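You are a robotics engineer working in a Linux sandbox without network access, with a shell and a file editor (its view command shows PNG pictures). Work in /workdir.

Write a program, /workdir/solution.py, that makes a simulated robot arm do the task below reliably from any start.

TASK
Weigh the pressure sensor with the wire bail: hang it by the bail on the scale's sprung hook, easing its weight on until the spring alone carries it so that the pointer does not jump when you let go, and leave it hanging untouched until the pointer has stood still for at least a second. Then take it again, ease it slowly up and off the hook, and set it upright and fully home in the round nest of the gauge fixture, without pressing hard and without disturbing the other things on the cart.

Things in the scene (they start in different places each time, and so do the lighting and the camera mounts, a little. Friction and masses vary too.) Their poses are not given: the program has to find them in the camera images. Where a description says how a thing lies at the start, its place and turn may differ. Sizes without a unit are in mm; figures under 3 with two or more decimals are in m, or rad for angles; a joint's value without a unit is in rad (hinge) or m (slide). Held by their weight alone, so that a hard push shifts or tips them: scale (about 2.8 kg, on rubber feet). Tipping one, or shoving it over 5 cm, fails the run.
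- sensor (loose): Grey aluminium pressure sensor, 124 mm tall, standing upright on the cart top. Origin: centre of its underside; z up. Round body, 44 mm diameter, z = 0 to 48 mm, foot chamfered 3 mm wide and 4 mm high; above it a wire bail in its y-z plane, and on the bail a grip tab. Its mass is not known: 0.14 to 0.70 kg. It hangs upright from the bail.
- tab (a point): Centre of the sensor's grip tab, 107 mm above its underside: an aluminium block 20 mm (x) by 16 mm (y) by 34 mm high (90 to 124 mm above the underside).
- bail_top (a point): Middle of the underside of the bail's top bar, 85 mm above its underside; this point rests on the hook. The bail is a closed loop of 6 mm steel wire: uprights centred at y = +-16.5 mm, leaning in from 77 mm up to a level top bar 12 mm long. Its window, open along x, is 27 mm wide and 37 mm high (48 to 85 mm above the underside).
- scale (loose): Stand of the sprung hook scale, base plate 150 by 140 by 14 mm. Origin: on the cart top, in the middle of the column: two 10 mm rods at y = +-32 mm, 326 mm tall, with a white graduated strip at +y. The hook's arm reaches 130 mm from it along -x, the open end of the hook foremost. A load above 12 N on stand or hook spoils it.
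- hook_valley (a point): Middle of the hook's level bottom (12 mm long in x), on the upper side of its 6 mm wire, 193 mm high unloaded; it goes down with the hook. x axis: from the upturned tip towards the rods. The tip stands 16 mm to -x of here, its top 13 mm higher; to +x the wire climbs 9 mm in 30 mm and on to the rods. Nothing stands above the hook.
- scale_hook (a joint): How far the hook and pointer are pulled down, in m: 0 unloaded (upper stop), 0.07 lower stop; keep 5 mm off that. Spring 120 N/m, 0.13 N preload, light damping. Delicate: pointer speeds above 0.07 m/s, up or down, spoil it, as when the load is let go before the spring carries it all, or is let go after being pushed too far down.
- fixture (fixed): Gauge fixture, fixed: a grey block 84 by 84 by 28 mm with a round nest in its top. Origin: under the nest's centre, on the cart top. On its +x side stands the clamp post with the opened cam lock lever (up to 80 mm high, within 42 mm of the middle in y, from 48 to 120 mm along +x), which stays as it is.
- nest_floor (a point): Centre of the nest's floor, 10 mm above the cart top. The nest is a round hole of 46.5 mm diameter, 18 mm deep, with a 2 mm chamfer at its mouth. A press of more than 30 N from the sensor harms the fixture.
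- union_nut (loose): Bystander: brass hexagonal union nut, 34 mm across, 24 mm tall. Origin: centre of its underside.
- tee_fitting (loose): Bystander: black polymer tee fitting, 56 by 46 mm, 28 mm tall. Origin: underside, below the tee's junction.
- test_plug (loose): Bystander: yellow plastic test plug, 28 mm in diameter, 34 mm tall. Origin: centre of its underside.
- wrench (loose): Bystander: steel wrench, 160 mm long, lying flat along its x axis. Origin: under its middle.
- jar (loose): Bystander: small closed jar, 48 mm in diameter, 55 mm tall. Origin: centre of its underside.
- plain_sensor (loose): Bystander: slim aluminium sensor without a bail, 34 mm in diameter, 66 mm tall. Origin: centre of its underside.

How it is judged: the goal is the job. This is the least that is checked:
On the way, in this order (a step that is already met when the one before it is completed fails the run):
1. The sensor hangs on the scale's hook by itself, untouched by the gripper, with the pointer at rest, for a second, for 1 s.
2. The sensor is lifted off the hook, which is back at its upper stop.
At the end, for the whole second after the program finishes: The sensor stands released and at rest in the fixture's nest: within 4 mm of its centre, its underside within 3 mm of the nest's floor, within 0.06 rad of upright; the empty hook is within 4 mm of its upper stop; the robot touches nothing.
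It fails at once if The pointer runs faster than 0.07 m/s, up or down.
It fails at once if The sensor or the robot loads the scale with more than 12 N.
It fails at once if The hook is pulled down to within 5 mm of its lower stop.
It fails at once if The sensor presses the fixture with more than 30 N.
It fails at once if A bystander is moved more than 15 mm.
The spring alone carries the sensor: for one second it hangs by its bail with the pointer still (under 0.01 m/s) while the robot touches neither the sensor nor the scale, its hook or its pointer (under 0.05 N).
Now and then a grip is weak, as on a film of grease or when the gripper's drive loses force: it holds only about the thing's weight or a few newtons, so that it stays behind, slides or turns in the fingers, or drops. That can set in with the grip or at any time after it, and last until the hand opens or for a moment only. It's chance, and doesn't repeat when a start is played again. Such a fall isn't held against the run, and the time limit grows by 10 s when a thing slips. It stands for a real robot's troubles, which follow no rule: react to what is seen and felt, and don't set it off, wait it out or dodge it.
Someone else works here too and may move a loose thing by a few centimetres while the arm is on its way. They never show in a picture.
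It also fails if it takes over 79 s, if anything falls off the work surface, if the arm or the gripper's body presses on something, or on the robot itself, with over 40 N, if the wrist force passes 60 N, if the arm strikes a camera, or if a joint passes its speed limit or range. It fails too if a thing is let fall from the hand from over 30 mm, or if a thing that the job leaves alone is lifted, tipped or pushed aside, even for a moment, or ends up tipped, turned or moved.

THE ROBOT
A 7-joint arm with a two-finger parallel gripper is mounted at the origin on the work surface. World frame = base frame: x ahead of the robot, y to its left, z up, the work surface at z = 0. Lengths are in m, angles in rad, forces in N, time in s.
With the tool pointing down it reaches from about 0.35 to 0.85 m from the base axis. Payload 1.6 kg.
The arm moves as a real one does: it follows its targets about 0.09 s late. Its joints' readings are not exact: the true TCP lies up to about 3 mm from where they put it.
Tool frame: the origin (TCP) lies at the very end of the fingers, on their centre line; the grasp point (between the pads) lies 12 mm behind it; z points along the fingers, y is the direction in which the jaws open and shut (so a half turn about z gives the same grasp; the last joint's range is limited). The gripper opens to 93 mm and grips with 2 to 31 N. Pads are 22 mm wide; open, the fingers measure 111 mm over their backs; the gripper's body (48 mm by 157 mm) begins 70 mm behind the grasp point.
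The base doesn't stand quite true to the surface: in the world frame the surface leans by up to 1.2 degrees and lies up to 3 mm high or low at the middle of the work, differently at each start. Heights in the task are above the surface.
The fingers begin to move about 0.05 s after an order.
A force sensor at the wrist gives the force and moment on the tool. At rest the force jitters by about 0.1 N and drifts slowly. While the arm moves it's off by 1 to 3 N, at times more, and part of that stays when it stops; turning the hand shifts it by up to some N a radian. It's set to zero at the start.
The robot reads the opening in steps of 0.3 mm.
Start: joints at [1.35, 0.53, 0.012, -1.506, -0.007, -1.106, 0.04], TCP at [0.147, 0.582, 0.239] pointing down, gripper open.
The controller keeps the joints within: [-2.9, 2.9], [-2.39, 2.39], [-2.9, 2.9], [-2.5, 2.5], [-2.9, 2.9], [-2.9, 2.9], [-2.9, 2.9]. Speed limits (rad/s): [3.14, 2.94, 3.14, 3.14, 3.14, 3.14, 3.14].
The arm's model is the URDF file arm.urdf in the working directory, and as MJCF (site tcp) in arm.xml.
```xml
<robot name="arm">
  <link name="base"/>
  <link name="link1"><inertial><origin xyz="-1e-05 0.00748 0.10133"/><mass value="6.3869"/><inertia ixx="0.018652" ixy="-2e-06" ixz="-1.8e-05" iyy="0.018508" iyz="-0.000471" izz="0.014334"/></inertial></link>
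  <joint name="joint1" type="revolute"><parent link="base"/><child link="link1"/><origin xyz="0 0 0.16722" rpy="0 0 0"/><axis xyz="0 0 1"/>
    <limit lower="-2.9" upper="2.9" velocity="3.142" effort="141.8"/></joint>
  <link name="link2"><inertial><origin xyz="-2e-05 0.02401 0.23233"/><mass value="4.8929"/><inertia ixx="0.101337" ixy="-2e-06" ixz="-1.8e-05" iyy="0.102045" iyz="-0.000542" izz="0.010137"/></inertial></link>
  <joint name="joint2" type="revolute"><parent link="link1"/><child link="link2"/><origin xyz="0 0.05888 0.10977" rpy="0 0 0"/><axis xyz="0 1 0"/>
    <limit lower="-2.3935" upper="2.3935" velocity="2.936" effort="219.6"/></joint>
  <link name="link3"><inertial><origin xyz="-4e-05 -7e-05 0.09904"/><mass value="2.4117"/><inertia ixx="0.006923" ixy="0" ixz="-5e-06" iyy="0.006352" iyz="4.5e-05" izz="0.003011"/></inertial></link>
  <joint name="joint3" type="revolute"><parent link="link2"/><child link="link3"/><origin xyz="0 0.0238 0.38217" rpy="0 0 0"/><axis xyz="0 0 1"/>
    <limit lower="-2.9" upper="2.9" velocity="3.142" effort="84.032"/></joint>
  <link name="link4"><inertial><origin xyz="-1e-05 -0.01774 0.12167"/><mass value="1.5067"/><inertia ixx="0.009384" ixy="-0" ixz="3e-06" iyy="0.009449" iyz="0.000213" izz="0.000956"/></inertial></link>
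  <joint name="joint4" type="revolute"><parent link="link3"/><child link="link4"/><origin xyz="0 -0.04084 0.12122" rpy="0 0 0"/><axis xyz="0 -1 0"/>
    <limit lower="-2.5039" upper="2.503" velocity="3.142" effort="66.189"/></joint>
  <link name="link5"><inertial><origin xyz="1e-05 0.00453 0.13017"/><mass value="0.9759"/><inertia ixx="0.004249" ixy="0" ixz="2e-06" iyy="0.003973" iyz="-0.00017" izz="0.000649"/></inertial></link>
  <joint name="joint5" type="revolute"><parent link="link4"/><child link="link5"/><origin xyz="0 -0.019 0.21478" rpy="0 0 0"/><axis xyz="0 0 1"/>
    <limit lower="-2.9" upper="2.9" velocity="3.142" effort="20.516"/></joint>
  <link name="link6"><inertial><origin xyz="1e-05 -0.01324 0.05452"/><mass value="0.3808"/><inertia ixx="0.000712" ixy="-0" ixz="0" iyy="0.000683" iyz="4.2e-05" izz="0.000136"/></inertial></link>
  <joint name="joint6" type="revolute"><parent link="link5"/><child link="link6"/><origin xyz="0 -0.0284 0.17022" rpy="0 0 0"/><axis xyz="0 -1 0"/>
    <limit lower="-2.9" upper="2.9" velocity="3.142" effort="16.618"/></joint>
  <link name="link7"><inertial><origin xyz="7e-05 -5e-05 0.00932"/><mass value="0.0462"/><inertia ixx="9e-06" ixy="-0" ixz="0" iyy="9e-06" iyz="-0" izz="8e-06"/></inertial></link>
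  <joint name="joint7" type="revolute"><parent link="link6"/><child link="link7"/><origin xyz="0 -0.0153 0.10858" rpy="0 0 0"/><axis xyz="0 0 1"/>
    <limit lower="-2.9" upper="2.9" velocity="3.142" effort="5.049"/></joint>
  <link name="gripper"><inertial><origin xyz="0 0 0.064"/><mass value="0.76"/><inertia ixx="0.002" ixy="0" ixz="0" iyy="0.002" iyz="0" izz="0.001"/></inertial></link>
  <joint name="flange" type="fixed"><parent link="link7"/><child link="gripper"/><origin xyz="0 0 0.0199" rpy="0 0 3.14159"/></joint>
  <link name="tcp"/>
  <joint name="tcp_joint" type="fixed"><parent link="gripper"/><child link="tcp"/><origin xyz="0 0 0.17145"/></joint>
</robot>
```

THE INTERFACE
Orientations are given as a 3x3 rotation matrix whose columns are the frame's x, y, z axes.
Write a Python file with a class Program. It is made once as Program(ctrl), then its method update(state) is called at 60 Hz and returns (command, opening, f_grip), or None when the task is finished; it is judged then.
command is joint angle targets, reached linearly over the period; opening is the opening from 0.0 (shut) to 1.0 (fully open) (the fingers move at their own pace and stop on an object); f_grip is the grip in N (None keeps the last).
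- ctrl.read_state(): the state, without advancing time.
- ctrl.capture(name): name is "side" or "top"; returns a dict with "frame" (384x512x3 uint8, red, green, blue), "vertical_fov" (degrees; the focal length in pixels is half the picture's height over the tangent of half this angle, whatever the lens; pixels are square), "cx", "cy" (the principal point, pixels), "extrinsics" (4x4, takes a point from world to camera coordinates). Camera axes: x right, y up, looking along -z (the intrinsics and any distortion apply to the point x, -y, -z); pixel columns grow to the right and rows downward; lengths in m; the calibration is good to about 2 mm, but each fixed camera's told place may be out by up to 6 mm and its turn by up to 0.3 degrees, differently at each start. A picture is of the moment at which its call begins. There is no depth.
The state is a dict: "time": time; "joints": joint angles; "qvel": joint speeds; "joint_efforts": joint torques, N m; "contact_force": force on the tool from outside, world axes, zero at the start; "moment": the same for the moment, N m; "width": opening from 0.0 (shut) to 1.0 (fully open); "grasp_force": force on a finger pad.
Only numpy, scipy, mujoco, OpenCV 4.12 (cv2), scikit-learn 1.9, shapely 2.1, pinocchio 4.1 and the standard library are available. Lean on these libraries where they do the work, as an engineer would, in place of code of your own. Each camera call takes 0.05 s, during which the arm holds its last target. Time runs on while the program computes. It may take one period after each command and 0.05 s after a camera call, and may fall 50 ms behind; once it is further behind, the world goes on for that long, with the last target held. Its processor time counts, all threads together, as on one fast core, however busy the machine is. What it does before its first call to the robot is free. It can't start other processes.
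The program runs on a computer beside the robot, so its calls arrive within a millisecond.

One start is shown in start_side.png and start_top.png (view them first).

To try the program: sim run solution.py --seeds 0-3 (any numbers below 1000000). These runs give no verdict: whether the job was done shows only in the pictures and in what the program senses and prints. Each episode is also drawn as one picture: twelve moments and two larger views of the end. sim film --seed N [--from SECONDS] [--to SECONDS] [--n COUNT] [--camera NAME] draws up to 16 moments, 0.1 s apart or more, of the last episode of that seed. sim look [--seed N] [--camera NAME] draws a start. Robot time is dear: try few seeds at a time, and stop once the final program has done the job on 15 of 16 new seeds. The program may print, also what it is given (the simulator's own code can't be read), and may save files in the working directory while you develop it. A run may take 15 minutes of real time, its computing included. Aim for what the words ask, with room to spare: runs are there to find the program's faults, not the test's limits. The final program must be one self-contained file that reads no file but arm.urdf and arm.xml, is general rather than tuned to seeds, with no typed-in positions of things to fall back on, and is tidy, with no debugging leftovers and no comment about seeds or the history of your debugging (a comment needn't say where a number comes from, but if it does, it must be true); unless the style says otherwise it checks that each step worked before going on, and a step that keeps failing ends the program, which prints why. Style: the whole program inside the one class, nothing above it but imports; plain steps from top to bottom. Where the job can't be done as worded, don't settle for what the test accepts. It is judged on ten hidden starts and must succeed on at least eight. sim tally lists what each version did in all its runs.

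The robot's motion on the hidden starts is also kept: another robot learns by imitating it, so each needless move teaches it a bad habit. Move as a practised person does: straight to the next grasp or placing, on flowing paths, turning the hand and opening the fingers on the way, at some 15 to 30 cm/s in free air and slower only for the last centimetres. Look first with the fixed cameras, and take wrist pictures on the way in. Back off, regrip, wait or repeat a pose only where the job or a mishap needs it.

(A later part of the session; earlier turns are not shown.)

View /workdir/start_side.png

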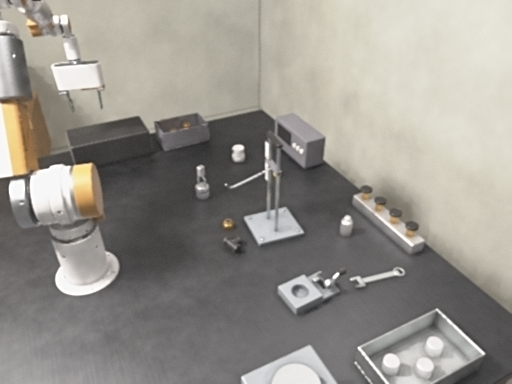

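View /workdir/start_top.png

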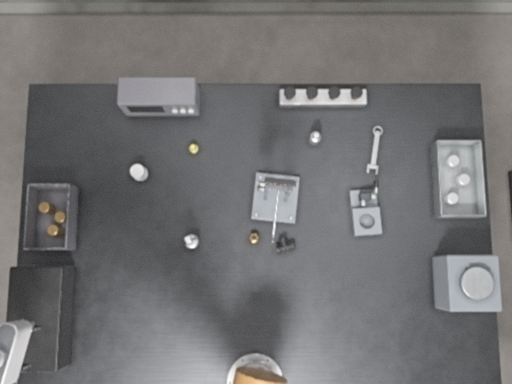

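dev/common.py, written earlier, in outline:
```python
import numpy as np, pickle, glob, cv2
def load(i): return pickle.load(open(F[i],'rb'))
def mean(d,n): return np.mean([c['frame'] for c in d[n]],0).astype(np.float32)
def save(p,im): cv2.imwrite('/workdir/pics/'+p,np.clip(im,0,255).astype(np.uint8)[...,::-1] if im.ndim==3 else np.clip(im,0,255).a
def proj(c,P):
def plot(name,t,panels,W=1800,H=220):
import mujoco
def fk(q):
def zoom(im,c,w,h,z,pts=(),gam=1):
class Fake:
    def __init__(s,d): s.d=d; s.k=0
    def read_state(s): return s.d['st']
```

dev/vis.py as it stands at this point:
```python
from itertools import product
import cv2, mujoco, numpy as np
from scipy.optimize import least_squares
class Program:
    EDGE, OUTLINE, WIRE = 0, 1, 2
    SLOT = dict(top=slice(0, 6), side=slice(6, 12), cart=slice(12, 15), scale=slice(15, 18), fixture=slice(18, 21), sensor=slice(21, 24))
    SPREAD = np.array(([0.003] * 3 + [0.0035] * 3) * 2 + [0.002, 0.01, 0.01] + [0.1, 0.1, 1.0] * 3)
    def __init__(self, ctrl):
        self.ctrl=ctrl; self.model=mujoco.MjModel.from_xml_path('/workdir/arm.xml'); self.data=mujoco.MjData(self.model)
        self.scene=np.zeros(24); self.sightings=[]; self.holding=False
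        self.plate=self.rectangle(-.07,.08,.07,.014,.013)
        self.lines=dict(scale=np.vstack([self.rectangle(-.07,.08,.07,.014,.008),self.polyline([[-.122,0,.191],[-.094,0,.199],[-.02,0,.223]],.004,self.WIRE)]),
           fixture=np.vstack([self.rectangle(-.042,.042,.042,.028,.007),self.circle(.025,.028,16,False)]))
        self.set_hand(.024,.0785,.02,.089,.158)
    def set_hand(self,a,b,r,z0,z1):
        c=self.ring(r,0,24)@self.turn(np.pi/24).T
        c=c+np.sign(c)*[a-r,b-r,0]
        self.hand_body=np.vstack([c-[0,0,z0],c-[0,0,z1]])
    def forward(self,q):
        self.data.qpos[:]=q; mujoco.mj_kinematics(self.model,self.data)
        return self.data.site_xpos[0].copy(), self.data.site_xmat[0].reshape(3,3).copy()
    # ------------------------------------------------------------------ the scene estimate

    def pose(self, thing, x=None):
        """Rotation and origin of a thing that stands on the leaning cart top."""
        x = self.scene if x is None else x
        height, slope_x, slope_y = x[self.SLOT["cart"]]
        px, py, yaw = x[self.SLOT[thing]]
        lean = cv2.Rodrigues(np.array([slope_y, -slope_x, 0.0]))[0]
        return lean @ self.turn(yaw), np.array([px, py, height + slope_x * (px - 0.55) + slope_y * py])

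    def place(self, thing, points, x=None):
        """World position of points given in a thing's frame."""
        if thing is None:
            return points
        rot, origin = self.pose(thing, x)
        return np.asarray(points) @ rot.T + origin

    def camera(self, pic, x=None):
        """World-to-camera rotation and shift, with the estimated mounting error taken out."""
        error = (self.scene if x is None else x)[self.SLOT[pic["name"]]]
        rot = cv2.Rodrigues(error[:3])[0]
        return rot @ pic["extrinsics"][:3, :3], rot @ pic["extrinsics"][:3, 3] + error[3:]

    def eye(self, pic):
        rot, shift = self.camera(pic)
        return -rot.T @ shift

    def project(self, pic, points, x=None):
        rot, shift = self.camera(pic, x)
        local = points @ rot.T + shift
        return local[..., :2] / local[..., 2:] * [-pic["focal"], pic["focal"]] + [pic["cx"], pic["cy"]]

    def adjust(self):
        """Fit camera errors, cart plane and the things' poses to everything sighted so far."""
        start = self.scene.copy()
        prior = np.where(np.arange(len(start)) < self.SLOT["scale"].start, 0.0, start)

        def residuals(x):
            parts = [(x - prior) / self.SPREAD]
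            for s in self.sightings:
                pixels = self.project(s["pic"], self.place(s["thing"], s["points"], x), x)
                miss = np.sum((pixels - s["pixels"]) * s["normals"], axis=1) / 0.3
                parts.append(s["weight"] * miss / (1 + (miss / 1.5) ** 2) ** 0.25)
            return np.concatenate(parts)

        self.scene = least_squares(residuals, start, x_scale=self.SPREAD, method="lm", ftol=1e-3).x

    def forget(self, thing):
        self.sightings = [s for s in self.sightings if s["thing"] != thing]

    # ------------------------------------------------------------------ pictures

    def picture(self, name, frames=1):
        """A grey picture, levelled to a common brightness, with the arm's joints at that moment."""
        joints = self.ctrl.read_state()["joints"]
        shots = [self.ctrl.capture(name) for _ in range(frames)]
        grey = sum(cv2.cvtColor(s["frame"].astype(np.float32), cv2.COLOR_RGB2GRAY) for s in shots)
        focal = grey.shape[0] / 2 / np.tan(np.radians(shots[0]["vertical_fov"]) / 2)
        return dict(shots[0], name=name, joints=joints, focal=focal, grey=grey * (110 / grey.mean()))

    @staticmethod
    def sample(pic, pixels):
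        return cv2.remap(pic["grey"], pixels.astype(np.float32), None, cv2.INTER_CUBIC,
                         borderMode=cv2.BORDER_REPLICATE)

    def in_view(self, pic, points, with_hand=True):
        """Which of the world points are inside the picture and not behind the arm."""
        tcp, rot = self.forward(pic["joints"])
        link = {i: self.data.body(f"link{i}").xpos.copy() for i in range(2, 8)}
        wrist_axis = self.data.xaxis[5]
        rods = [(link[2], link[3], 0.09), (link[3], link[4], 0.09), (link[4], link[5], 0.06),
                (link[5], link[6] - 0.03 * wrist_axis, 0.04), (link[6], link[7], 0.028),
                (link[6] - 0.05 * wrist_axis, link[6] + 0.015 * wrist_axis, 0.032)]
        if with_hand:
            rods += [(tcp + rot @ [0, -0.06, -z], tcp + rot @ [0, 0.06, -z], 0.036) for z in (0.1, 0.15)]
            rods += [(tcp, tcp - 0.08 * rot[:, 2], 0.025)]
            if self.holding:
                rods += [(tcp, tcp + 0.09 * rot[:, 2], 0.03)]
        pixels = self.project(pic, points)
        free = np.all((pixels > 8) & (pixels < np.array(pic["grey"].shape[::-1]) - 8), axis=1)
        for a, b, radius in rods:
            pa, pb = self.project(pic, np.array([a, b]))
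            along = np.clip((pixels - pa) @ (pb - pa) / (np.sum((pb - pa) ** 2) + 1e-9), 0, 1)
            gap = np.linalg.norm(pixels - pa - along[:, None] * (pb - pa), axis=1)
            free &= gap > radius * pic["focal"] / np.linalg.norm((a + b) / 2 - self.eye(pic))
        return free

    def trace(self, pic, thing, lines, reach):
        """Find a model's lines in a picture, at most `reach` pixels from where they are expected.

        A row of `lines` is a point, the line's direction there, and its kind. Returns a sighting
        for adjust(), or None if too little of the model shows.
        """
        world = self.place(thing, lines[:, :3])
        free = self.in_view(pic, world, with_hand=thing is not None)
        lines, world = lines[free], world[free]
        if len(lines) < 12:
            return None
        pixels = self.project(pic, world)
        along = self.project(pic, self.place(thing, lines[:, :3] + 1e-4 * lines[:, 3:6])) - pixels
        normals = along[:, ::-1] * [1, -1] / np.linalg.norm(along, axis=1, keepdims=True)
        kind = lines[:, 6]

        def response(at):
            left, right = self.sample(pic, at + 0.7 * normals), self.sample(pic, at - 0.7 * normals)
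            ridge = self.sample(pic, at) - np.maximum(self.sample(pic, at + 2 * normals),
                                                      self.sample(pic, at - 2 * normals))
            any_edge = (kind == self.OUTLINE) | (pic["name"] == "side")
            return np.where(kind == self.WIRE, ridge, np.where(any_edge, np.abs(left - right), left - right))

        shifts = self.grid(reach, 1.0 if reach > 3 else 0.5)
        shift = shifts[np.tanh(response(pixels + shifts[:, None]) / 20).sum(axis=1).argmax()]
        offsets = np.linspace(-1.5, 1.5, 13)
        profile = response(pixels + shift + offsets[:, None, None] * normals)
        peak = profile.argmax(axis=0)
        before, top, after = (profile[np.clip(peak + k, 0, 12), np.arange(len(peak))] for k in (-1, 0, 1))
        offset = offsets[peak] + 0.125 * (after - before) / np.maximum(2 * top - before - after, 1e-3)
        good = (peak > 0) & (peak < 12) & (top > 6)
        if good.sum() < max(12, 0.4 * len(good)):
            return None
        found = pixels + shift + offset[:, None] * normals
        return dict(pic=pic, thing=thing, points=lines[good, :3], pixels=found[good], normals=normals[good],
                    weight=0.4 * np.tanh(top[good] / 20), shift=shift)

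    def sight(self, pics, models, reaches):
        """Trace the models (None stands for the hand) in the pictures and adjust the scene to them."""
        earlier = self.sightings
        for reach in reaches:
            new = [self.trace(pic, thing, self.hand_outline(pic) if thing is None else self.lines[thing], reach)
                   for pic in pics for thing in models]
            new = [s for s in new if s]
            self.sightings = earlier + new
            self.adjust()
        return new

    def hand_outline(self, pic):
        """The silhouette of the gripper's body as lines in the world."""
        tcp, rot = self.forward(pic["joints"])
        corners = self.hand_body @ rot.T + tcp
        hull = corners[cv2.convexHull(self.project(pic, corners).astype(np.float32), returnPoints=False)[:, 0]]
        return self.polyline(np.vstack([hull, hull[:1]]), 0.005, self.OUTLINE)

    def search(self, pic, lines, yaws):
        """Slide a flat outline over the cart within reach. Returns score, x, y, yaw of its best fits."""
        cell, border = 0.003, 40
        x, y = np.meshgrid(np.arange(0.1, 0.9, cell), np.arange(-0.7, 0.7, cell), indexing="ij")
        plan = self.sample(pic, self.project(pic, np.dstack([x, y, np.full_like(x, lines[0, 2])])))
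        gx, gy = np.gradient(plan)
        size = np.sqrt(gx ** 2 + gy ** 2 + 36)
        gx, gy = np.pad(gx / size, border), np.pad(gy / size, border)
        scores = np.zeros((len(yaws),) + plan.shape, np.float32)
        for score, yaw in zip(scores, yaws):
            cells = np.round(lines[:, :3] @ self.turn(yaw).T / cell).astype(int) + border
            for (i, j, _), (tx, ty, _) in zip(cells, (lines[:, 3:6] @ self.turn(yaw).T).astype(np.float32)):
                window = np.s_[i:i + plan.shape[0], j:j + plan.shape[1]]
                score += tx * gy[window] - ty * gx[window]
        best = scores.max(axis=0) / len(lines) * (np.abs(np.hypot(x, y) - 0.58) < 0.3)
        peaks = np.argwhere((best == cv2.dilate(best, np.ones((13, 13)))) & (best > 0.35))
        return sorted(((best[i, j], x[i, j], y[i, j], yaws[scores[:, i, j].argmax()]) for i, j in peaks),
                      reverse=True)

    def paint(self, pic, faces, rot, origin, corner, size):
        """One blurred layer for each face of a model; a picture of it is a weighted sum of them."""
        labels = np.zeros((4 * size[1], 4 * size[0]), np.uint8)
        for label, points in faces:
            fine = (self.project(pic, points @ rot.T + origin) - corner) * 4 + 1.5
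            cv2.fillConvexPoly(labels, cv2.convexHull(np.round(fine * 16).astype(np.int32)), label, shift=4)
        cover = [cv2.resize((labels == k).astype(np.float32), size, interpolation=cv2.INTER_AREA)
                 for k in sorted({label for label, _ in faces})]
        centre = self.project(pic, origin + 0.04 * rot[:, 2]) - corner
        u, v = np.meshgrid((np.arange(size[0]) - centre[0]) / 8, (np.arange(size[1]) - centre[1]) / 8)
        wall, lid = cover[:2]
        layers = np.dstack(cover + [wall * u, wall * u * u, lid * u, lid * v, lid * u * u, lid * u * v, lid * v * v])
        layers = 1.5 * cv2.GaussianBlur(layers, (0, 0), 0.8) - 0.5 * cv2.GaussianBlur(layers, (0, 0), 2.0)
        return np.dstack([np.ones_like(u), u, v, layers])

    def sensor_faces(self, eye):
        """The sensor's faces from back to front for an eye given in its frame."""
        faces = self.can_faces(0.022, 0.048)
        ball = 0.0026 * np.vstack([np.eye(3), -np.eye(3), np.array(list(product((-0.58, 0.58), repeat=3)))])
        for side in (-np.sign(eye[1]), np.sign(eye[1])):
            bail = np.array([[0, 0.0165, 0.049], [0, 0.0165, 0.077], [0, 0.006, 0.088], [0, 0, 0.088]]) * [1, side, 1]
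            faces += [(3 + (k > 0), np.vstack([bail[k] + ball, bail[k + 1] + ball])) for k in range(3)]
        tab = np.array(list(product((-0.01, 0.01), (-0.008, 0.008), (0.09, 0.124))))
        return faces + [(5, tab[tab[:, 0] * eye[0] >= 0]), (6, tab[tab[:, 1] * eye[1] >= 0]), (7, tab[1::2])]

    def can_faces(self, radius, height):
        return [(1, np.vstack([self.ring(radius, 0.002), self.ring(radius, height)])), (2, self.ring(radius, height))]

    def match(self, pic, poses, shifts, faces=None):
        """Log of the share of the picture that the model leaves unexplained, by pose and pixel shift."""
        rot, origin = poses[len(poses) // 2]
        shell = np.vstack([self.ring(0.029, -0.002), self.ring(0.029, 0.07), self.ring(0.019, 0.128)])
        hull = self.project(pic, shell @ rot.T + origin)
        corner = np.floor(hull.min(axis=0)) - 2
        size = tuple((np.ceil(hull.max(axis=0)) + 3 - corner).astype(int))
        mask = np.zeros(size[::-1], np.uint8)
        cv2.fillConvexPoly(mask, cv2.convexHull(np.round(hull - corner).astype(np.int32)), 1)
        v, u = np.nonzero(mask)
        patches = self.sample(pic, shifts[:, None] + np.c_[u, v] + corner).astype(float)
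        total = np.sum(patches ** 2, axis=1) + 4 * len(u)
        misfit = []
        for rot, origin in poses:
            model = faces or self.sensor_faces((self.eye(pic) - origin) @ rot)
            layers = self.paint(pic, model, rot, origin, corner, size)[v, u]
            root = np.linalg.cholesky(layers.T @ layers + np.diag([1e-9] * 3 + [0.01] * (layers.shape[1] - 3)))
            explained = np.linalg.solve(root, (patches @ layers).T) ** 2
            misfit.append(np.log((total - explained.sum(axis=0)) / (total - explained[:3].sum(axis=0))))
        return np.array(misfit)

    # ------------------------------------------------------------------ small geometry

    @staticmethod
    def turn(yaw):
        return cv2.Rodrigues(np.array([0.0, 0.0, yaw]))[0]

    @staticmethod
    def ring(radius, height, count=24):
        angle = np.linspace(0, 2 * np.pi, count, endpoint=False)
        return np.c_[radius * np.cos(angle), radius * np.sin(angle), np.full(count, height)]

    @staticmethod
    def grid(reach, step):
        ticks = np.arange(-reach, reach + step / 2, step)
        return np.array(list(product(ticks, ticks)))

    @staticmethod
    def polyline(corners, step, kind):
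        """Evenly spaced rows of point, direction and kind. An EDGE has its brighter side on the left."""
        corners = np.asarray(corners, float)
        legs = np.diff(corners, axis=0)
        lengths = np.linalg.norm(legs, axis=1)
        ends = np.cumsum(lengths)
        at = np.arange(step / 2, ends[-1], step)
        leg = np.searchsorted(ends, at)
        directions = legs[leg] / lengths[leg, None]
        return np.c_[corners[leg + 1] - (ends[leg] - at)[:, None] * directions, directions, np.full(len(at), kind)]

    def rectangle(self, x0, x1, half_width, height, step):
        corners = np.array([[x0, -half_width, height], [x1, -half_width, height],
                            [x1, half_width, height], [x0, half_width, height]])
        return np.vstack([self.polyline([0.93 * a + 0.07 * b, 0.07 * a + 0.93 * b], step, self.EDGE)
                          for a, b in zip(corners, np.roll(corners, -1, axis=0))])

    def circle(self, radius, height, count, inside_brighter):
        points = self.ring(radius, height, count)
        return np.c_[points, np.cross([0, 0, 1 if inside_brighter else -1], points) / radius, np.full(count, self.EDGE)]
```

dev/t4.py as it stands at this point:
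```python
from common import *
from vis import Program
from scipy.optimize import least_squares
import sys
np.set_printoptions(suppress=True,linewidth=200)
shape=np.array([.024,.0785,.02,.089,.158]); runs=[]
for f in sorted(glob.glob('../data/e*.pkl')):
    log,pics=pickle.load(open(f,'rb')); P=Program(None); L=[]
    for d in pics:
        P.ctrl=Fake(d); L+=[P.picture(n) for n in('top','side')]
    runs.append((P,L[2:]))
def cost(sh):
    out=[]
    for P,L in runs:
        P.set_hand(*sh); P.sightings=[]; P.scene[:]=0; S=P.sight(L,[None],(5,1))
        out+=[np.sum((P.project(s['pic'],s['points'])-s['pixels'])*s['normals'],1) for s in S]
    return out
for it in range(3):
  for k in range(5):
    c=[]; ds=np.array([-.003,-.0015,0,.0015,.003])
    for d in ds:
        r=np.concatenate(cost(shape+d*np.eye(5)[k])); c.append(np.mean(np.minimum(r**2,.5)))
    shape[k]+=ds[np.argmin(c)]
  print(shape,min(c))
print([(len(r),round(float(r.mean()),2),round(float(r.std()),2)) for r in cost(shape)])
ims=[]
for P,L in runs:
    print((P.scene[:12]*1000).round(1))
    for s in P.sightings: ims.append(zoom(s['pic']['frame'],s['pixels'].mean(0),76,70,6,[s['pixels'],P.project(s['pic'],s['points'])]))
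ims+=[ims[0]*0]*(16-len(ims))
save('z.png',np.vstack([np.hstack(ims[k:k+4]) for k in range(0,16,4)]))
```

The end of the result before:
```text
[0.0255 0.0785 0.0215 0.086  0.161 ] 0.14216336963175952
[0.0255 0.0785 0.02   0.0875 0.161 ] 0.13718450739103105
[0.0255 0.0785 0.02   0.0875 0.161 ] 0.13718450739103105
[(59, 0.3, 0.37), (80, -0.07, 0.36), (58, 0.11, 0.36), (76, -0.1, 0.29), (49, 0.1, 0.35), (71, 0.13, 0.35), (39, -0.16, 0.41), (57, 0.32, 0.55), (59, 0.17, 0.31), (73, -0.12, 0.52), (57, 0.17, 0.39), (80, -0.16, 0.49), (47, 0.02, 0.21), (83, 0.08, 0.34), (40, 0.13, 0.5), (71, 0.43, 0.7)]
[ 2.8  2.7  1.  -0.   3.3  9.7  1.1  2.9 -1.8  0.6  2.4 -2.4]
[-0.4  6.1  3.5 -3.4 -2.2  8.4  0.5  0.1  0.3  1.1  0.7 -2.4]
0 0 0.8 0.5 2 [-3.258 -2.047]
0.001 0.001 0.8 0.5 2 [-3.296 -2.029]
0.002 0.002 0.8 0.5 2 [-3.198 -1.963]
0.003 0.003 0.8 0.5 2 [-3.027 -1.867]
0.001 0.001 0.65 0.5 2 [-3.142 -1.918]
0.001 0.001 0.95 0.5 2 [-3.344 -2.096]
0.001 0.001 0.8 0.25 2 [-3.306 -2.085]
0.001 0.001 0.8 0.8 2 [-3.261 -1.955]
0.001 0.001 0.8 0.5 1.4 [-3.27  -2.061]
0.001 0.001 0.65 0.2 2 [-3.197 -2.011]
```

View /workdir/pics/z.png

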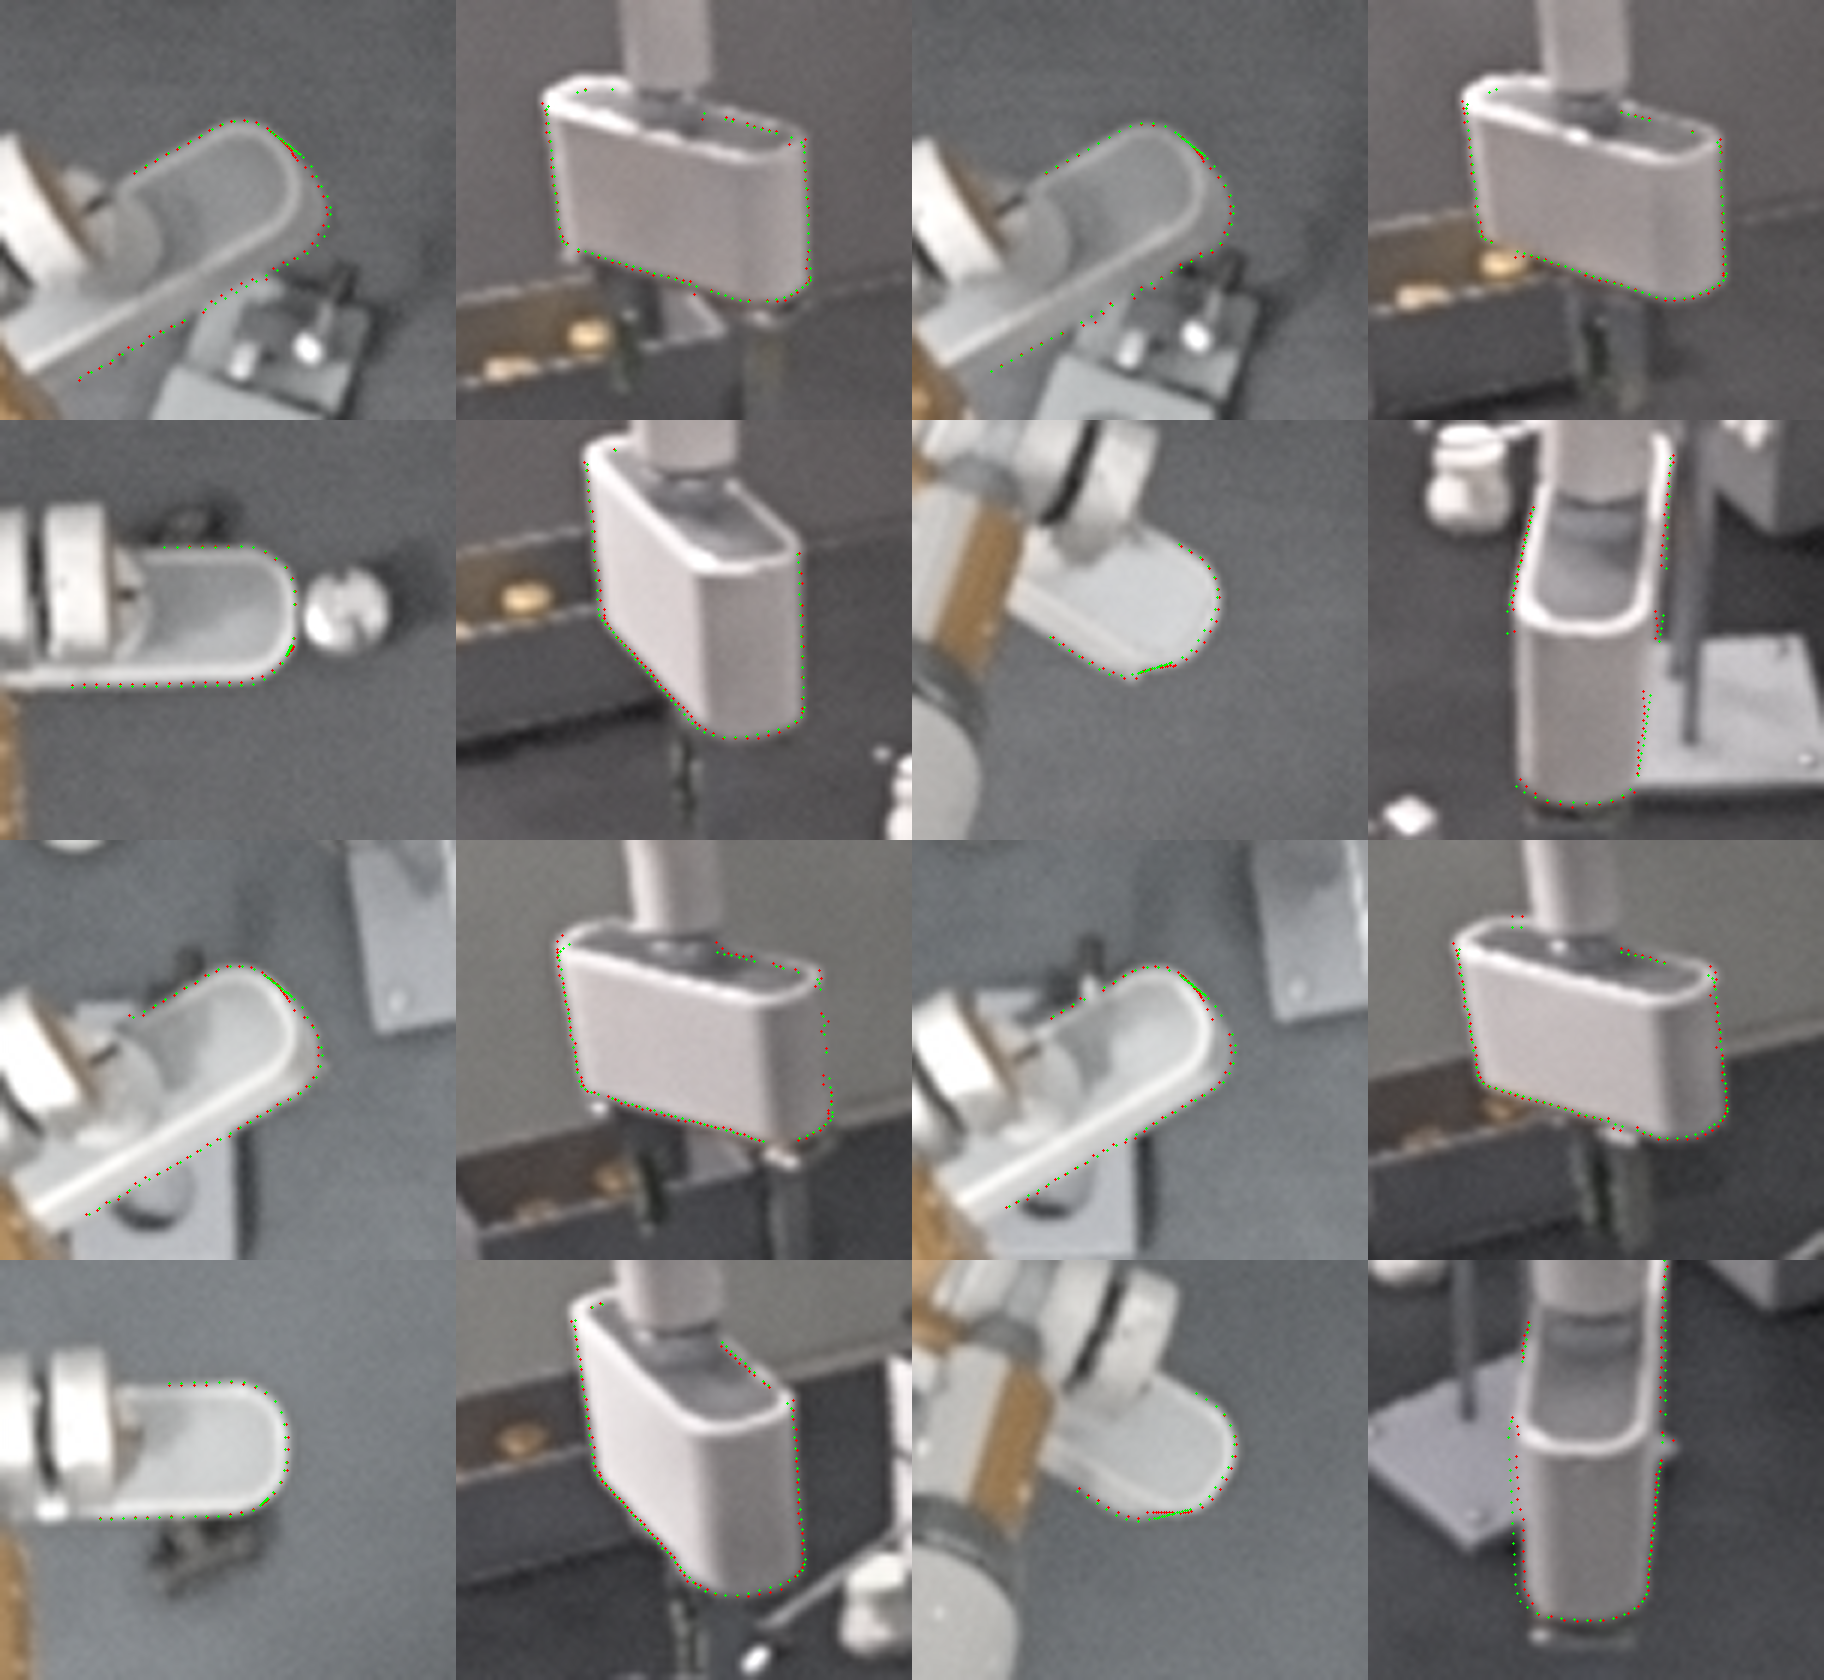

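```bash
cd /workdir/dev; python - <<'E'
s=open('vision.txt').read()
s=s.replace('''any_edge = (kind == self.OUTLINE) | (pic["name"] == "side")''','''any_edge = (kind == self.EDGE) & (pic["name"] == "side")''')
s=s.replace('''        hull = corners[cv2.convexHull(self.project(pic, corners).astype(np.float32), returnPoints=False)[:, 0]]
''','''        pixels = self.project(pic, corners).astype(np.float32)
        hull = corners[cv2.convexHull(pixels, clockwise=True, returnPoints=False)[:, 0]]
''')
s=s.replace("1.5 * cv2.GaussianBlur(layers, (0, 0), 0.8) - 0.5 * cv2.GaussianBlur(layers, (0, 0), 2.0)","1.4 * cv2.GaussianBlur(layers, (0, 0), 0.95) - 0.4 * cv2.GaussianBlur(layers, (0, 0), 2.0)")
s=s.replace('''        return [(1, np.vstack([self.ring(radius, 0.002), self.ring(radius, height)])), (2, self.ring(radius, height))]''','''        wall = np.vstack([self.ring(radius, 0.002), self.ring(radius, height - 0.001)])
        return [(1, wall), (2, self.ring(radius - 0.001, height))]''')
open('vision.txt','w').write(s)
E
cat vhead.txt vision.txt > vis.py; sed -i 's/shape=np.array(\[.024,.0785,.02,.089,.158\])/shape=np.array([.025,.0785,.02,.0875,.165])/; s/ds=np.array(\[-.003,-.0015,0,.0015,.003\])/ds=np.array([-.002,-.001,-.0005,0,.0005,.001,.002])/' t4.py; OMP_NUM_THREADS=1 python t4.py
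```

```text
[0.025  0.0795 0.0205 0.0855 0.167 ] 0.11341028997960326
[0.0245 0.079  0.0205 0.0855 0.1675] 0.10165104343226633
[0.0245 0.079  0.0205 0.0855 0.1675] 0.10165104343226633
[(54, -0.28, 0.38), (93, 0.05, 0.23), (58, -0.15, 0.38), (92, 0.04, 0.22), (52, 0.05, 0.31), (90, 0.06, 0.25), (42, 0.13, 0.33), (56, -0.25, 0.44), (59, -0.15, 0.34), (83, -0.02, 0.31), (58, -0.11, 0.43), (92, -0.01, 0.3), (47, 0.11, 0.12), (90, 0.14, 0.26), (42, -0.17, 0.43), (73, -0.22, 0.42)]
[ 2.1  2.5  0.5 -0.2  3.7  8.3  1.7  3.2  2.9  2.4  3.1  0.7]
[-1.2  6.1  3.1 -3.3 -1.8  7.2  0.4  0.4  3.   2.   2.1 -1.1]
```

```bash
cd /workdir/dev; cat > head.txt <<'E'
from itertools import product

import cv2
import mujoco
import numpy as np
from scipy.optimize import least_squares


class Program:
    """Weighs the bail sensor on the sprung hook, then seats it in the gauge fixture.

    run() lists the steps. They are generators that yield once per control period.
    """

    DT = 1 / 60
    STROKE = 0.093                              # the gripper's full opening
    FIRM, LIGHT = 28.0, 2.0                     # grip forces
    SPRING = 120.0
    VALLEY = np.array([-0.130, 0.0, 0.193])     # in the scale's frame
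    BAIL_TOP = 0.085                            # this and the next: above the sensor's underside
    FINGERTIPS = 0.097
    NEST_FLOOR, NEST_RIM = 0.010, 0.028

    # Kinds of model line: a top face's edge, the hand's silhouette, a bright wire.
    EDGE, OUTLINE, WIRE = 0, 1, 2
    # The scene estimate: each camera's turn and shift, the cart top's height and slopes, and the
    # x, y and yaw of each thing; SPREAD is how far each is expected to be off.
    SLOT = dict(top=slice(0, 6), side=slice(6, 12), cart=slice(12, 15),
                scale=slice(15, 18), fixture=slice(18, 21), sensor=slice(21, 24))
    SPREAD = np.array(([0.003] * 3 + [0.0035] * 3) * 2 + [0.002, 0.01, 0.01] + [0.1, 0.1, 1.0] * 3)

    class Failure(Exception):
        """The job cannot go on."""

    class Mishap(Exception):
        """The sensor is not where it should be: find it and take it again."""

    def __init__(self, ctrl):
        self.ctrl = ctrl
        self.model = mujoco.MjModel.from_xml_path("arm.xml")
        self.data = mujoco.MjData(self.model)

        self.plate = self.rectangle(-0.07, 0.08, 0.07, 0.014, 0.013)
        wire = self.polyline([[-0.122, 0, 0.192], [-0.094, 0, 0.2], [-0.02, 0, 0.224]], 0.004, self.WIRE)
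        self.lines = dict(scale=np.vstack([self.rectangle(-0.07, 0.08, 0.07, 0.014, 0.008), wire]),
                          fixture=np.vstack([self.rectangle(-0.0428, 0.0428, 0.0428, self.NEST_RIM, 0.007),
                                             self.circle(0.0236, self.NEST_RIM, 16, False)]))
        rounding = self.ring(0.0205, 0) @ self.turn(np.pi / 24).T
        section = rounding + np.sign(rounding) * [0.004, 0.0585, 0]
        self.hand_body = np.vstack([section - [0, 0, 0.0855], section - [0, 0, 0.1675]])

        self.scene = np.zeros(len(self.SPREAD))
        self.sightings = []
        self.forces = []                        # the wrist force in every period so far
        self.holding = False
        self.weighed = False
        self.opening, self.grip = self.STROKE, self.FIRM
        self.steps = self.run()

    def update(self, state):
        self.state = state
        self.forces.append(state["contact_force"])
        try:
            next(self.steps)
        except StopIteration:
            return None
        except self.Failure as why:
            print("Stopped:", why)
            return None
        return self.joints, self.opening / self.STROKE, self.grip

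    # ------------------------------------------------------------------ the job

    def run(self):
        self.joints = np.array(self.state["joints"])
        self.tcp, rot = self.forward(self.joints)
        self.attitude = np.array([np.arctan2(rot[1, 0], rot[0, 0]), rot[0, 2], rot[1, 2]])
        self.survey()
        for _ in range(5):
            try:
                yield from self.pick_up()
                if not self.weighed:
                    yield from self.thread_on_hook()
                    yield from self.ease_on()
                    yield from self.leave_hanging()
                    yield from self.ease_off()
                yield from self.seat_in_nest()
                print("Done: the sensor was weighed and stands in the nest.")
                return
            except self.Mishap as what:
                print("Mishap:", what)
                yield from self.recover()
        raise self.Failure("the sensor was lost five times")

    def survey(self):
        """Find the scale, the fixture and the sensor before the arm moves."""
        pics = [self.picture("top", 2), self.picture("side", 2)]
        for thing, outline in (("scale", self.plate), ("fixture", self.lines["fixture"])):
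            fits = self.search(pics[0], outline, np.radians(np.arange(-44, 45, 4)))
            if not fits or fits[0][0] < 0.5:
                raise self.Failure(f"the {thing} is not to be seen")
            self.scene[self.SLOT[thing]] = fits[0][1:]
        self.sight(pics[:1], ["scale", "fixture"], [2])
        self.sight(pics[1:], ["scale", "fixture"], [9])
        self.sightings = []
        self.sight(pics, ["scale", "fixture"], [1.5, 1])
        if not self.find_sensor(pics):
            raise self.Failure("the sensor is not to be seen")

    def pick_up(self):
        """Come down over the sensor, look once more, grip the tab's narrow way and lift."""
        start = len(self.forces)
        self.opening, self.grip = 0.05, self.FIRM
        above = self.place("sensor", [0, 0, 0.148])
        way = self.around_scale(self.tcp, above, 0.09)
        way = [np.r_[p[:2], max(self.tcp[2], 0.24)] for p in way]
        last = way[-1] if way else self.tcp
        way.append(self.short_of(np.r_[above[:2], 0.215], last, 0.035))
        yield from self.travel(way + [above], 0.28, self.grasp_yaw())
        pics = yield from self.look()
        self.check_sensor(pics)
        yield from self.travel([self.place("sensor", [0, 0, self.FINGERTIPS])], 0.10, self.grasp_yaw(), guard=6)
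        self.zero = np.mean(self.forces[start:], axis=0)[2]
        yield from self.close()
        self.offset = np.array([0, 0, -self.FINGERTIPS])

    def thread_on_hook(self):
        """Carry the sensor to the hook and pass its bail over the tip."""
        start = len(self.forces)
        ready = self.at_hook(-0.06, 0.023)
        lifted = self.tcp + [0, 0, 0.095]
        way = [np.r_[p[:2], ready[2]] for p in self.around_scale(self.tcp, ready, 0.05)]
        yield from self.travel([lifted] + way + [ready], [0.16] + [0.22] * (len(way) + 1), self.hook_yaw(), turn_from=1)
        pics = yield from self.look(["scale"])
        self.check_hold(pics[1])
        self.weight = self.zero - np.mean(self.forces[start + 30:], axis=0)[2]
        way = [self.at_hook(-0.035, 0.023), self.at_hook(0.001, 0.023), self.at_hook(0.001, 0.006)]
        yield from self.travel(way, [0.08, 0.06, 0.04], self.hook_yaw(), guard=3)

    def ease_on(self):
        """Lower the sensor to the height at which the hand carries none of its weight.

        Once the bail is on the hook, every force reading tells that height through the spring's rate.
        """
        marks, speed, settled = [], 0.0, 0
        lowest = self.at_hook(0, -0.063)[2]
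        while settled < 6:
            if marks or self.weight - self.load(6) > 0.55:
                marks.append(self.height() - self.load(1) / self.SPRING)
            to_go = self.tcp[2] - np.mean(marks[-90:]) if marks else 1.0
            speed += np.clip(np.clip(4 * to_go, -0.01, 0.022) - speed, -0.002, 0.002)
            settled = settled + 1 if abs(to_go) < 0.0003 else 0
            if self.tcp[2] < lowest:
                raise self.Failure("the spring does not take the sensor's weight")
            yield from self.step(-speed * self.DT * self.up())
        self.hang_height = self.tcp[2]

    def leave_hanging(self):
        """Let go gradually, and wait with open fingers until the sensor has hung still."""
        yield from self.release(0.04)
        self.watch = []
        for _ in range(50):
            self.watch.append((self.ctrl.read_state()["time"], self.picture("side")))
            yield
        self.weighed = True

    def ease_off(self):
        """Take the tab again, raise the sensor until the hook is at its stop, and draw it off."""
        yield from self.close(gently=True)
        free = self.at_hook(0.001, 0.004)
        way = [free, self.at_hook(0.001, 0.023), self.at_hook(-0.05, 0.023)]
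        yield from self.travel(way, [0.025, 0.05, 0.08], self.hook_yaw())

    def seat_in_nest(self):
        """Carry the sensor to the fixture, feel it into the nest, let go and withdraw."""
        above = self.at_nest(self.NEST_RIM + 0.012)
        high = np.r_[above[:2], self.at_nest(0.10)[2]]
        way = [np.r_[p[:2], self.tcp[2]] for p in self.around_scale(self.tcp, above, 0.05)]
        yield from self.travel(way + [high, above], [0.22] * (len(way) + 1) + [0.14])
        pics = yield from self.look()
        self.check_hold(pics[1])
        yield from self.travel([self.at_nest(self.NEST_RIM + 0.002)], 0.04, blend=0.25)
        before = np.mean(self.forces[-20:], axis=0)
        floor = self.at_nest(self.NEST_FLOOR)[2]
        for _ in range(400):
            push = np.mean(self.forces[-3:], axis=0) - before
            sideways = push * [1, 1, 0]
            sideways *= max(0, 1 - 0.8 / (np.linalg.norm(sideways) + 1e-9))
            if push[2] > self.weight and self.height() < floor + 0.005:
                break
            down = 0.012 * np.clip(1 - push[2] / (self.weight + 3), -1, 1)
            yield from self.step((np.clip(0.003 * sideways, -0.008, 0.008) - down * self.up()) * self.DT)
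        else:
            raise self.Failure("the sensor does not go into the nest")
        self.seat_err = self.height() - floor
        yield from self.release(0.045)
        yield from self.travel([self.tcp + 0.06 * self.up()], 0.15)
        yield from self.look()

    def recover(self):
        raise self.Failure("lost")
        yield

    # ------------------------------------------------------------------ where the hand goes

    def up(self):
        return self.lean(*self.scene[self.SLOT["cart"]][1:])[:, 2]

    def held(self, yaw):
        """From the fingertips to the underside of the sensor in the hand."""
        return self.lean(*self.scene[self.SLOT["cart"]][1:]) @ self.turn(yaw) @ self.offset

    def hook_yaw(self):
        return self.scene[self.SLOT["scale"]][2]

    def at_hook(self, along, above):
        """Hand position that puts the bail's top this far along and above the unloaded hook's valley."""
        return self.place("scale", self.VALLEY + [along, 0, above - self.BAIL_TOP]) - self.held(self.hook_yaw())

    def at_nest(self, height):
        return self.place("fixture", [0, 0, height]) - self.held(self.attitude[0])

    def grasp_yaw(self):
        """Of the equal grasps half a turn apart, the one that needs least turning, there and on to the hook."""
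        x, y, yaw = self.scene[self.SLOT["sensor"]]
        options = [a for a in yaw + np.pi * np.arange(-3, 4) if abs(a - np.arctan2(y, x)) < 2.5]
        return min(options, key=lambda a: abs(a - self.attitude[0]) + abs(a - self.hook_yaw()))

    def around_scale(self, start, goal, margin):
        """A point in front of the hook's tip, if the straight way would pass too close to it."""
        rot, origin = self.pose("scale")
        a, b = (start - origin) @ rot, (goal - origin) @ rot
        front = self.VALLEY[0] - 0.016 - margin
        if a[1] * b[1] < 0 and min(abs(a[1]), abs(b[1])) > 0.03 and a[0] + (b[0] - a[0]) * a[1] / (a[1] - b[1]) > front:
            return [self.place("scale", [front, 0, 0])]
        return []

    @staticmethod
    def short_of(goal, start, distance):
        back = (start - goal) * [1, 1, 0]
        return goal + back * min(1, distance / (np.linalg.norm(back) + 1e-9))

    # ------------------------------------------------------------------ arm and fingers

    def forward(self, joints):
        self.data.qpos[:] = joints
        mujoco.mj_kinematics(self.model, self.data)
        mujoco.mj_comPos(self.model, self.data)
        return self.data.site("tcp").xpos.copy(), self.data.site("tcp").xmat.reshape(3, 3).copy()

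    def command(self, tcp, attitude):
        """One period with the hand at `tcp`, pointing down; `attitude` is its yaw and two slopes."""
        target = self.lean(*attitude[1:]) @ self.turn(attitude[0]) @ np.diag([1, -1, -1])
        joints, jacobian, used = self.joints.copy(), np.zeros((6, 7)), [0, 1, 3, 4, 5, 6]
        for _ in range(3):
            position, rot = self.forward(joints)
            mujoco.mj_jacSite(self.model, self.data, jacobian[:3], jacobian[3:], self.model.site("tcp").id)
            error = np.r_[tcp - position, cv2.Rodrigues(target @ rot.T)[0].ravel()]
            joints[used] += np.linalg.solve(jacobian[:, used], error)
        if np.any(np.abs(joints) > self.model.jnt_range[:, 1] - 0.02) or np.abs(joints - self.joints).max() > 2.6 * self.DT:
            raise self.Failure("the way leads out of the arm's reach")
        self.joints, self.tcp, self.attitude = joints, tcp, attitude
        yield
        if self.holding and self.width() < 0.011:
            self.holding = False
            raise self.Mishap("the sensor slipped out of the fingers")

    def step(self, shift):
        yield from self.command(self.tcp + shift, self.attitude)

    def wait(self, seconds):
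        for _ in range(round(seconds / self.DT)):
            yield from self.step(0.0)

    def travel(self, points, speeds, yaw=None, turn_from=0, guard=20, blend=0.45):
        """Move through the points without stopping, with rounded corners, turning to `yaw` on the way."""
        points = np.vstack([self.tcp] + list(points))
        attitude = np.r_[self.attitude[0] if yaw is None else yaw, self.scene[self.SLOT["cart"]][1:]]
        spans = np.linalg.norm(np.diff(points, axis=0), axis=1) / speeds + 1e-6
        spans[turn_from:] *= max(1, abs(attitude[0] - self.attitude[0]) / 1.3 / spans[turn_from:].sum())
        knots = np.r_[0, np.cumsum(spans)]
        window = np.hanning(round(blend / self.DT))
        times = np.arange(1 - len(window), knots[-1] / self.DT + len(window)) * self.DT
        columns = [np.interp(times, knots, column) for column in points.T]
        columns += [np.interp(times, knots[[turn_from, -1]], ends) for ends in zip(self.attitude, attitude)]
        path = np.transpose([np.convolve(column, window / window.sum(), "valid") for column in columns])
        before = np.mean(self.forces[-10:], axis=0)
        for row in path[2:]:
            yield from self.command(row[:3], row[3:])
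            if np.linalg.norm(np.mean(self.forces[-3:], axis=0) - before) > guard:
                raise self.Failure("the hand ran into something")

    def width(self):
        return self.state["width"] * self.STROKE

    def height(self):
        return self.forward(self.state["joints"])[0][2]

    def load(self, periods):
        """The weight the hand has carried over the last periods."""
        return self.zero - np.mean(self.forces[-periods:], axis=0)[2]

    def close(self, gently=False):
        """Close on the tab, the last millimetres slowly and lightly so as not to knock it, then grip."""
        self.grip = 4.0
        while self.opening > 0.012:
            self.opening -= (0.08 if self.opening > 0.028 else 0.025) * self.DT
            yield
        for self.grip in np.linspace(4.0, self.FIRM, 12):
            self.opening = max(0.0, self.opening - 0.002)
            yield
        yield from self.wait(0.1)
        if not 0.014 < self.width() < 0.0185:
            raise self.Mishap(f"the fingers closed to {self.width() * 1000:.1f} mm, not on the tab's narrow sides")
        self.holding = True

    def release(self, opening):
        """Let the grip fade before the fingers open, so that what load is left passes over slowly."""
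        self.holding = False
        for self.grip in np.geomspace(self.FIRM, self.LIGHT, 30):
            yield
        for self.opening in self.width() + np.linspace(-0.003, 0.001, 60):
            yield
        self.opening = opening
        yield from self.wait(0.2)

    # ------------------------------------------------------------------ looking

    def look(self, things=()):
        """Align both cameras with the hand where it is now, and sight the given things afresh."""
        yield from self.wait(0.05)
        pics = [self.picture("top"), self.picture("side")]
        first = not any(s["thing"] is None for s in self.sightings)
        for s in self.sightings:
            if s["thing"] is None:
                s["weight"] = s["weight"] * 0.5
        self.new = self.sight(pics, [None, *things], [5 if first else 2, 1])
        return pics

    def find_sensor(self, pics):
        """Pick the round thing that both cameras show as the sensor rather than as a plain can."""
        shifts, best = self.grid(2.5, 0.5), (2.0, None)
        self.forget("sensor")
        for _, x, y, _ in self.search(pics[0], self.circle(0.022, 0.048, 24, True), [0.0])[:8]:
            self.scene[self.SLOT["sensor"]] = x, y, 0
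            rot, origin = self.pose("sensor")
            score = 0
            for pic in pics:
                own = self.match(pic, [(rot @ self.turn(a), origin) for a in np.arange(6) * np.pi / 6], shifts).min()
                rival = min(self.match(pic, [(rot, origin)], shifts, self.can_faces(*can)).min()
                            for can in ((0.024, 0.055), (0.017, 0.055), (0.022, 0.048)))
                score += rival - 1.4 * own
            if score > best[0]:
                best = score, (x, y, 0)
        self.score = best[0]
        if best[1]:
            self.scene[self.SLOT["sensor"]] = best[1]
            self.measure_sensor(pics)
        return best[1] is not None

    def measure_sensor(self, pics):
        """Fix the standing sensor's yaw and place, starting from a place good to a few millimetres."""
        rot, origin = self.pose("sensor")
        yaws, shifts = np.arange(45) * np.pi / 45, self.grid(2.5, 0.25)
        misfits = [self.match(pic, [(rot @ self.turn(a), origin) for a in yaws], shifts) for pic in pics]
        best = sum(misfit.min(axis=1) for misfit in misfits).argmin()
        self.scene[self.SLOT["sensor"]][2] += yaws[best]
        points = np.array([[0, 0, 0.07]] * 2)
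        for pic, misfit in zip(pics, misfits):
            pixels = self.project(pic, self.place("sensor", points)) + shifts[misfit[best].argmin()]
            self.sightings.append(dict(pic=pic, thing="sensor", points=points, pixels=pixels, normals=np.eye(2),
                                       weight=1.0, misfit=misfit[best].min()))
        self.adjust()

    def check_sensor(self, pics):
        shifts = self.grid(3, 0.25)
        m = self.match(pics[1], [self.pose("sensor")], shifts)[0]
        s = [s for s in self.sightings if s["thing"] == "sensor"][-1]
        print("hover", m.min(), s["misfit"], shifts[m.argmin()], s["pixels"][0] - self.project(s["pic"], self.place("sensor", s["points"][0])))

    def check_hold(self, pic):
        tcp, rot = self.forward(pic["joints"])
        rot = rot @ np.diag([1, -1, -1])
        shifts = self.grid(4, 0.25)
        m = self.match(pic, [(rot, tcp + rot @ self.offset)], shifts)[0]
        c = tcp + rot @ (self.offset + [0, 0, 0.04])
        J = (self.project(pic, c + 0.001 * rot.T[[0, 2]]) - self.project(pic, c)).T
        print("hold", m.min(), shifts[m.argmin()], np.linalg.solve(J, shifts[m.argmin()]))

E
python - <<'E'
s=open('vision.txt').read()
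s=s.replace('''        lean = cv2.Rodrigues(np.array([slope_y, -slope_x, 0.0]))[0]
        return lean @ self.turn(yaw), np.array([px, py, height + slope_x * (px - 0.55) + slope_y * py])''','''        origin = np.array([px, py, height + slope_x * (px - 0.55) + slope_y * py])
        return self.lean(slope_x, slope_y) @ self.turn(yaw), origin''')
s=s.replace('''    @staticmethod
    def ring(''','''    @staticmethod
    def lean(slope_x, slope_y):
        return cv2.Rodrigues(np.array([slope_y, -slope_x, 0.0]))[0]

    @staticmethod
    def ring(''')
open('../solution.py','w').write(open('head.txt').read()+s)
E
cat > wrap.txt <<'E'


Base = Program
class Program(Base):
    def __init__(s, ctrl):
        np.set_printoptions(suppress=True, precision=3, linewidth=200)
        s.log=[]; s.pics=[]; s.ev=[]
        super().__init__(ctrl)
    def picture(s,name,frames=1):
        p=super().picture(name,frames)
        s.pics.append(dict({k:v for k,v in p.items() if k!='grey'},time=s.state['time'],phase=s.phase(),scene=s.scene.copy(),holding=s.holding)); return p
    def phase(s):
        import sys
        n=[]
        if s.steps.gi_running:
            f=sys._getframe()
            while f: n.insert(0,f.f_code.co_name); f=f.f_back
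            return '/'.join(n[n.index('run')+1:-2])
        g=s.steps.gi_yieldfrom
        while g is not None: n.append(g.gi_code.co_name); g=g.gi_yieldfrom
        return '/'.join(n[:2])
    def update(s,st):
        import pickle,time,traceback
        try: r=super().update(st)
        except Exception: traceback.print_exc(); print(traceback.format_exc()); r=None
        if r is not None:
            s.log.append(dict(st,p=s.tcp,att=s.attitude,op=s.opening,grip=s.grip,phase=s.phase()))
        if r is None:
            name='/workdir/data/r%d.pkl'%time.time_ns()
            V={k:getattr(s,k) for k in ('zero','weight','hang_height','seat_err','score','scene','offset') if hasattr(s,k)}
            print(name[-12:],'t=%.1f'%st['time'],{k:np.round(v,4).tolist() for k,v in V.items() if k!='scene'}); print(s.scene[:15]*1000,s.scene[15:])
            pickle.dump((s.log,s.pics,V),open(name,'wb'))
        return r
E
cat > go.sh <<'E'
cd /workdir; cat solution.py dev/wrap.txt > dev/logged.py; sim run dev/logged.py --seeds $1
E
cat > pl.py <<'E'
from common import *
import sys
f=glob.glob('../data/r*%s.pkl'%sys.argv[1])[0]; log,pics,V=pickle.load(open(f,'rb'))
if len(sys.argv)>2: log=[l for l in log if float(sys.argv[2])<l['time']<float(sys.argv[3])]
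A={k:np.array([l[k] for l in log]) for k in log[0]}; T=np.array([fk(q)[0] for q in A['joints']])
print([(round(l['time'],1),l['phase']) for a,l in zip([{'phase':0}]+log,log) if a['phase']!=l['phase']])
plot('p.png',A['time'],[('z',np.c_[A['p'][:,2],T[:,2]]),('xy',T[:,:2]-T[-1,:2]),('speed',np.linalg.norm(np.gradient(T,A['time'],axis=0),axis=1)),('Fxy',A['contact_force'][:,:2]),('Fz',A['contact_force'][:,2]),('M',A['moment']),('w',np.clip(np.c_[A['width']*93,A['op']*1000],10,30)),('gf',np.c_[A['grasp_force'],A['grip']])],H=190)
E
sh go.sh 0-1
```

```text
seed 0: ran (32.35 s, 0.98 s of it while the program computed)
  peaks (forces smoothed over 0.04 s; joint_speed as a share of its limit): {'wrist_N': 11.48, 'joint_speed': 0.5}
  printed:
    hover -2.0506211976215707 -2.0143519304733575 [0.   0.75] [0.075 0.683]
    hold -2.733865064205651 [-0.75  1.  ] [-2.507 -3.632]
    hold -1.0441393808680108 [1.25 2.25] [ 3.463 -9.287]
    Done: the sensor was weighed and stands in the nest.
    21757917.pkl t=30.8 {'zero': -0.1737, 'weight': 6.0132, 'hang_height': 0.1569, 'seat_err': 0.005, 'score': 3.3299, 'offset': [0.0, 0.0, -0.097]}
    [ 2.285  1.72   2.295 -2.397  2.61   4.156  2.355  2.688 -2.759  1.112 -0.602  5.808 -1.266  1.233  7.204] [ 0.684  0.033 -0.41   0.394  0.275 -0.355  0.447 -0.116  1.885]
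seed 1: ran (33.07 s, 0.8 s of it while the program computed)
  peaks (forces smoothed over 0.04 s; joint_speed as a share of its limit): {'wrist_N': 7.47, 'joint_speed': 0.27}
  printed:
    hover -2.015361486372547 -2.380576214627504 [0.25 0.25] [0.088 0.072]
    hold -0.9126080291157965 [-3.  0.] [-10.346   4.201]
    hold -1.0367170693828875 [2.5  0.25] [ 9.633 -4.814]
    Stopped: the sensor does not go into the nest
    60835960.pkl t=31.8 {'zero': -0.0108, 'weight': 4.1191, 'hang_height': 0.1689, 'score': 4.1063, 'offset': [0.0, 0.0, -0.097]}
    [ -1.658   5.866   2.215  -4.14   -1.284   2.846  -0.405   0.452  -2.039   2.602   0.385   5.621  -4.921 -10.527  -1.365] [ 0.614  0.13   0.148  0.453  0.305  0.021  0.417 -0.226  0.   ]
seed 0 drawn, picture: /workdir/pics/film_28_0.png
seed 1 drawn, picture: /workdir/pics/film_28_1.png
2 run
```

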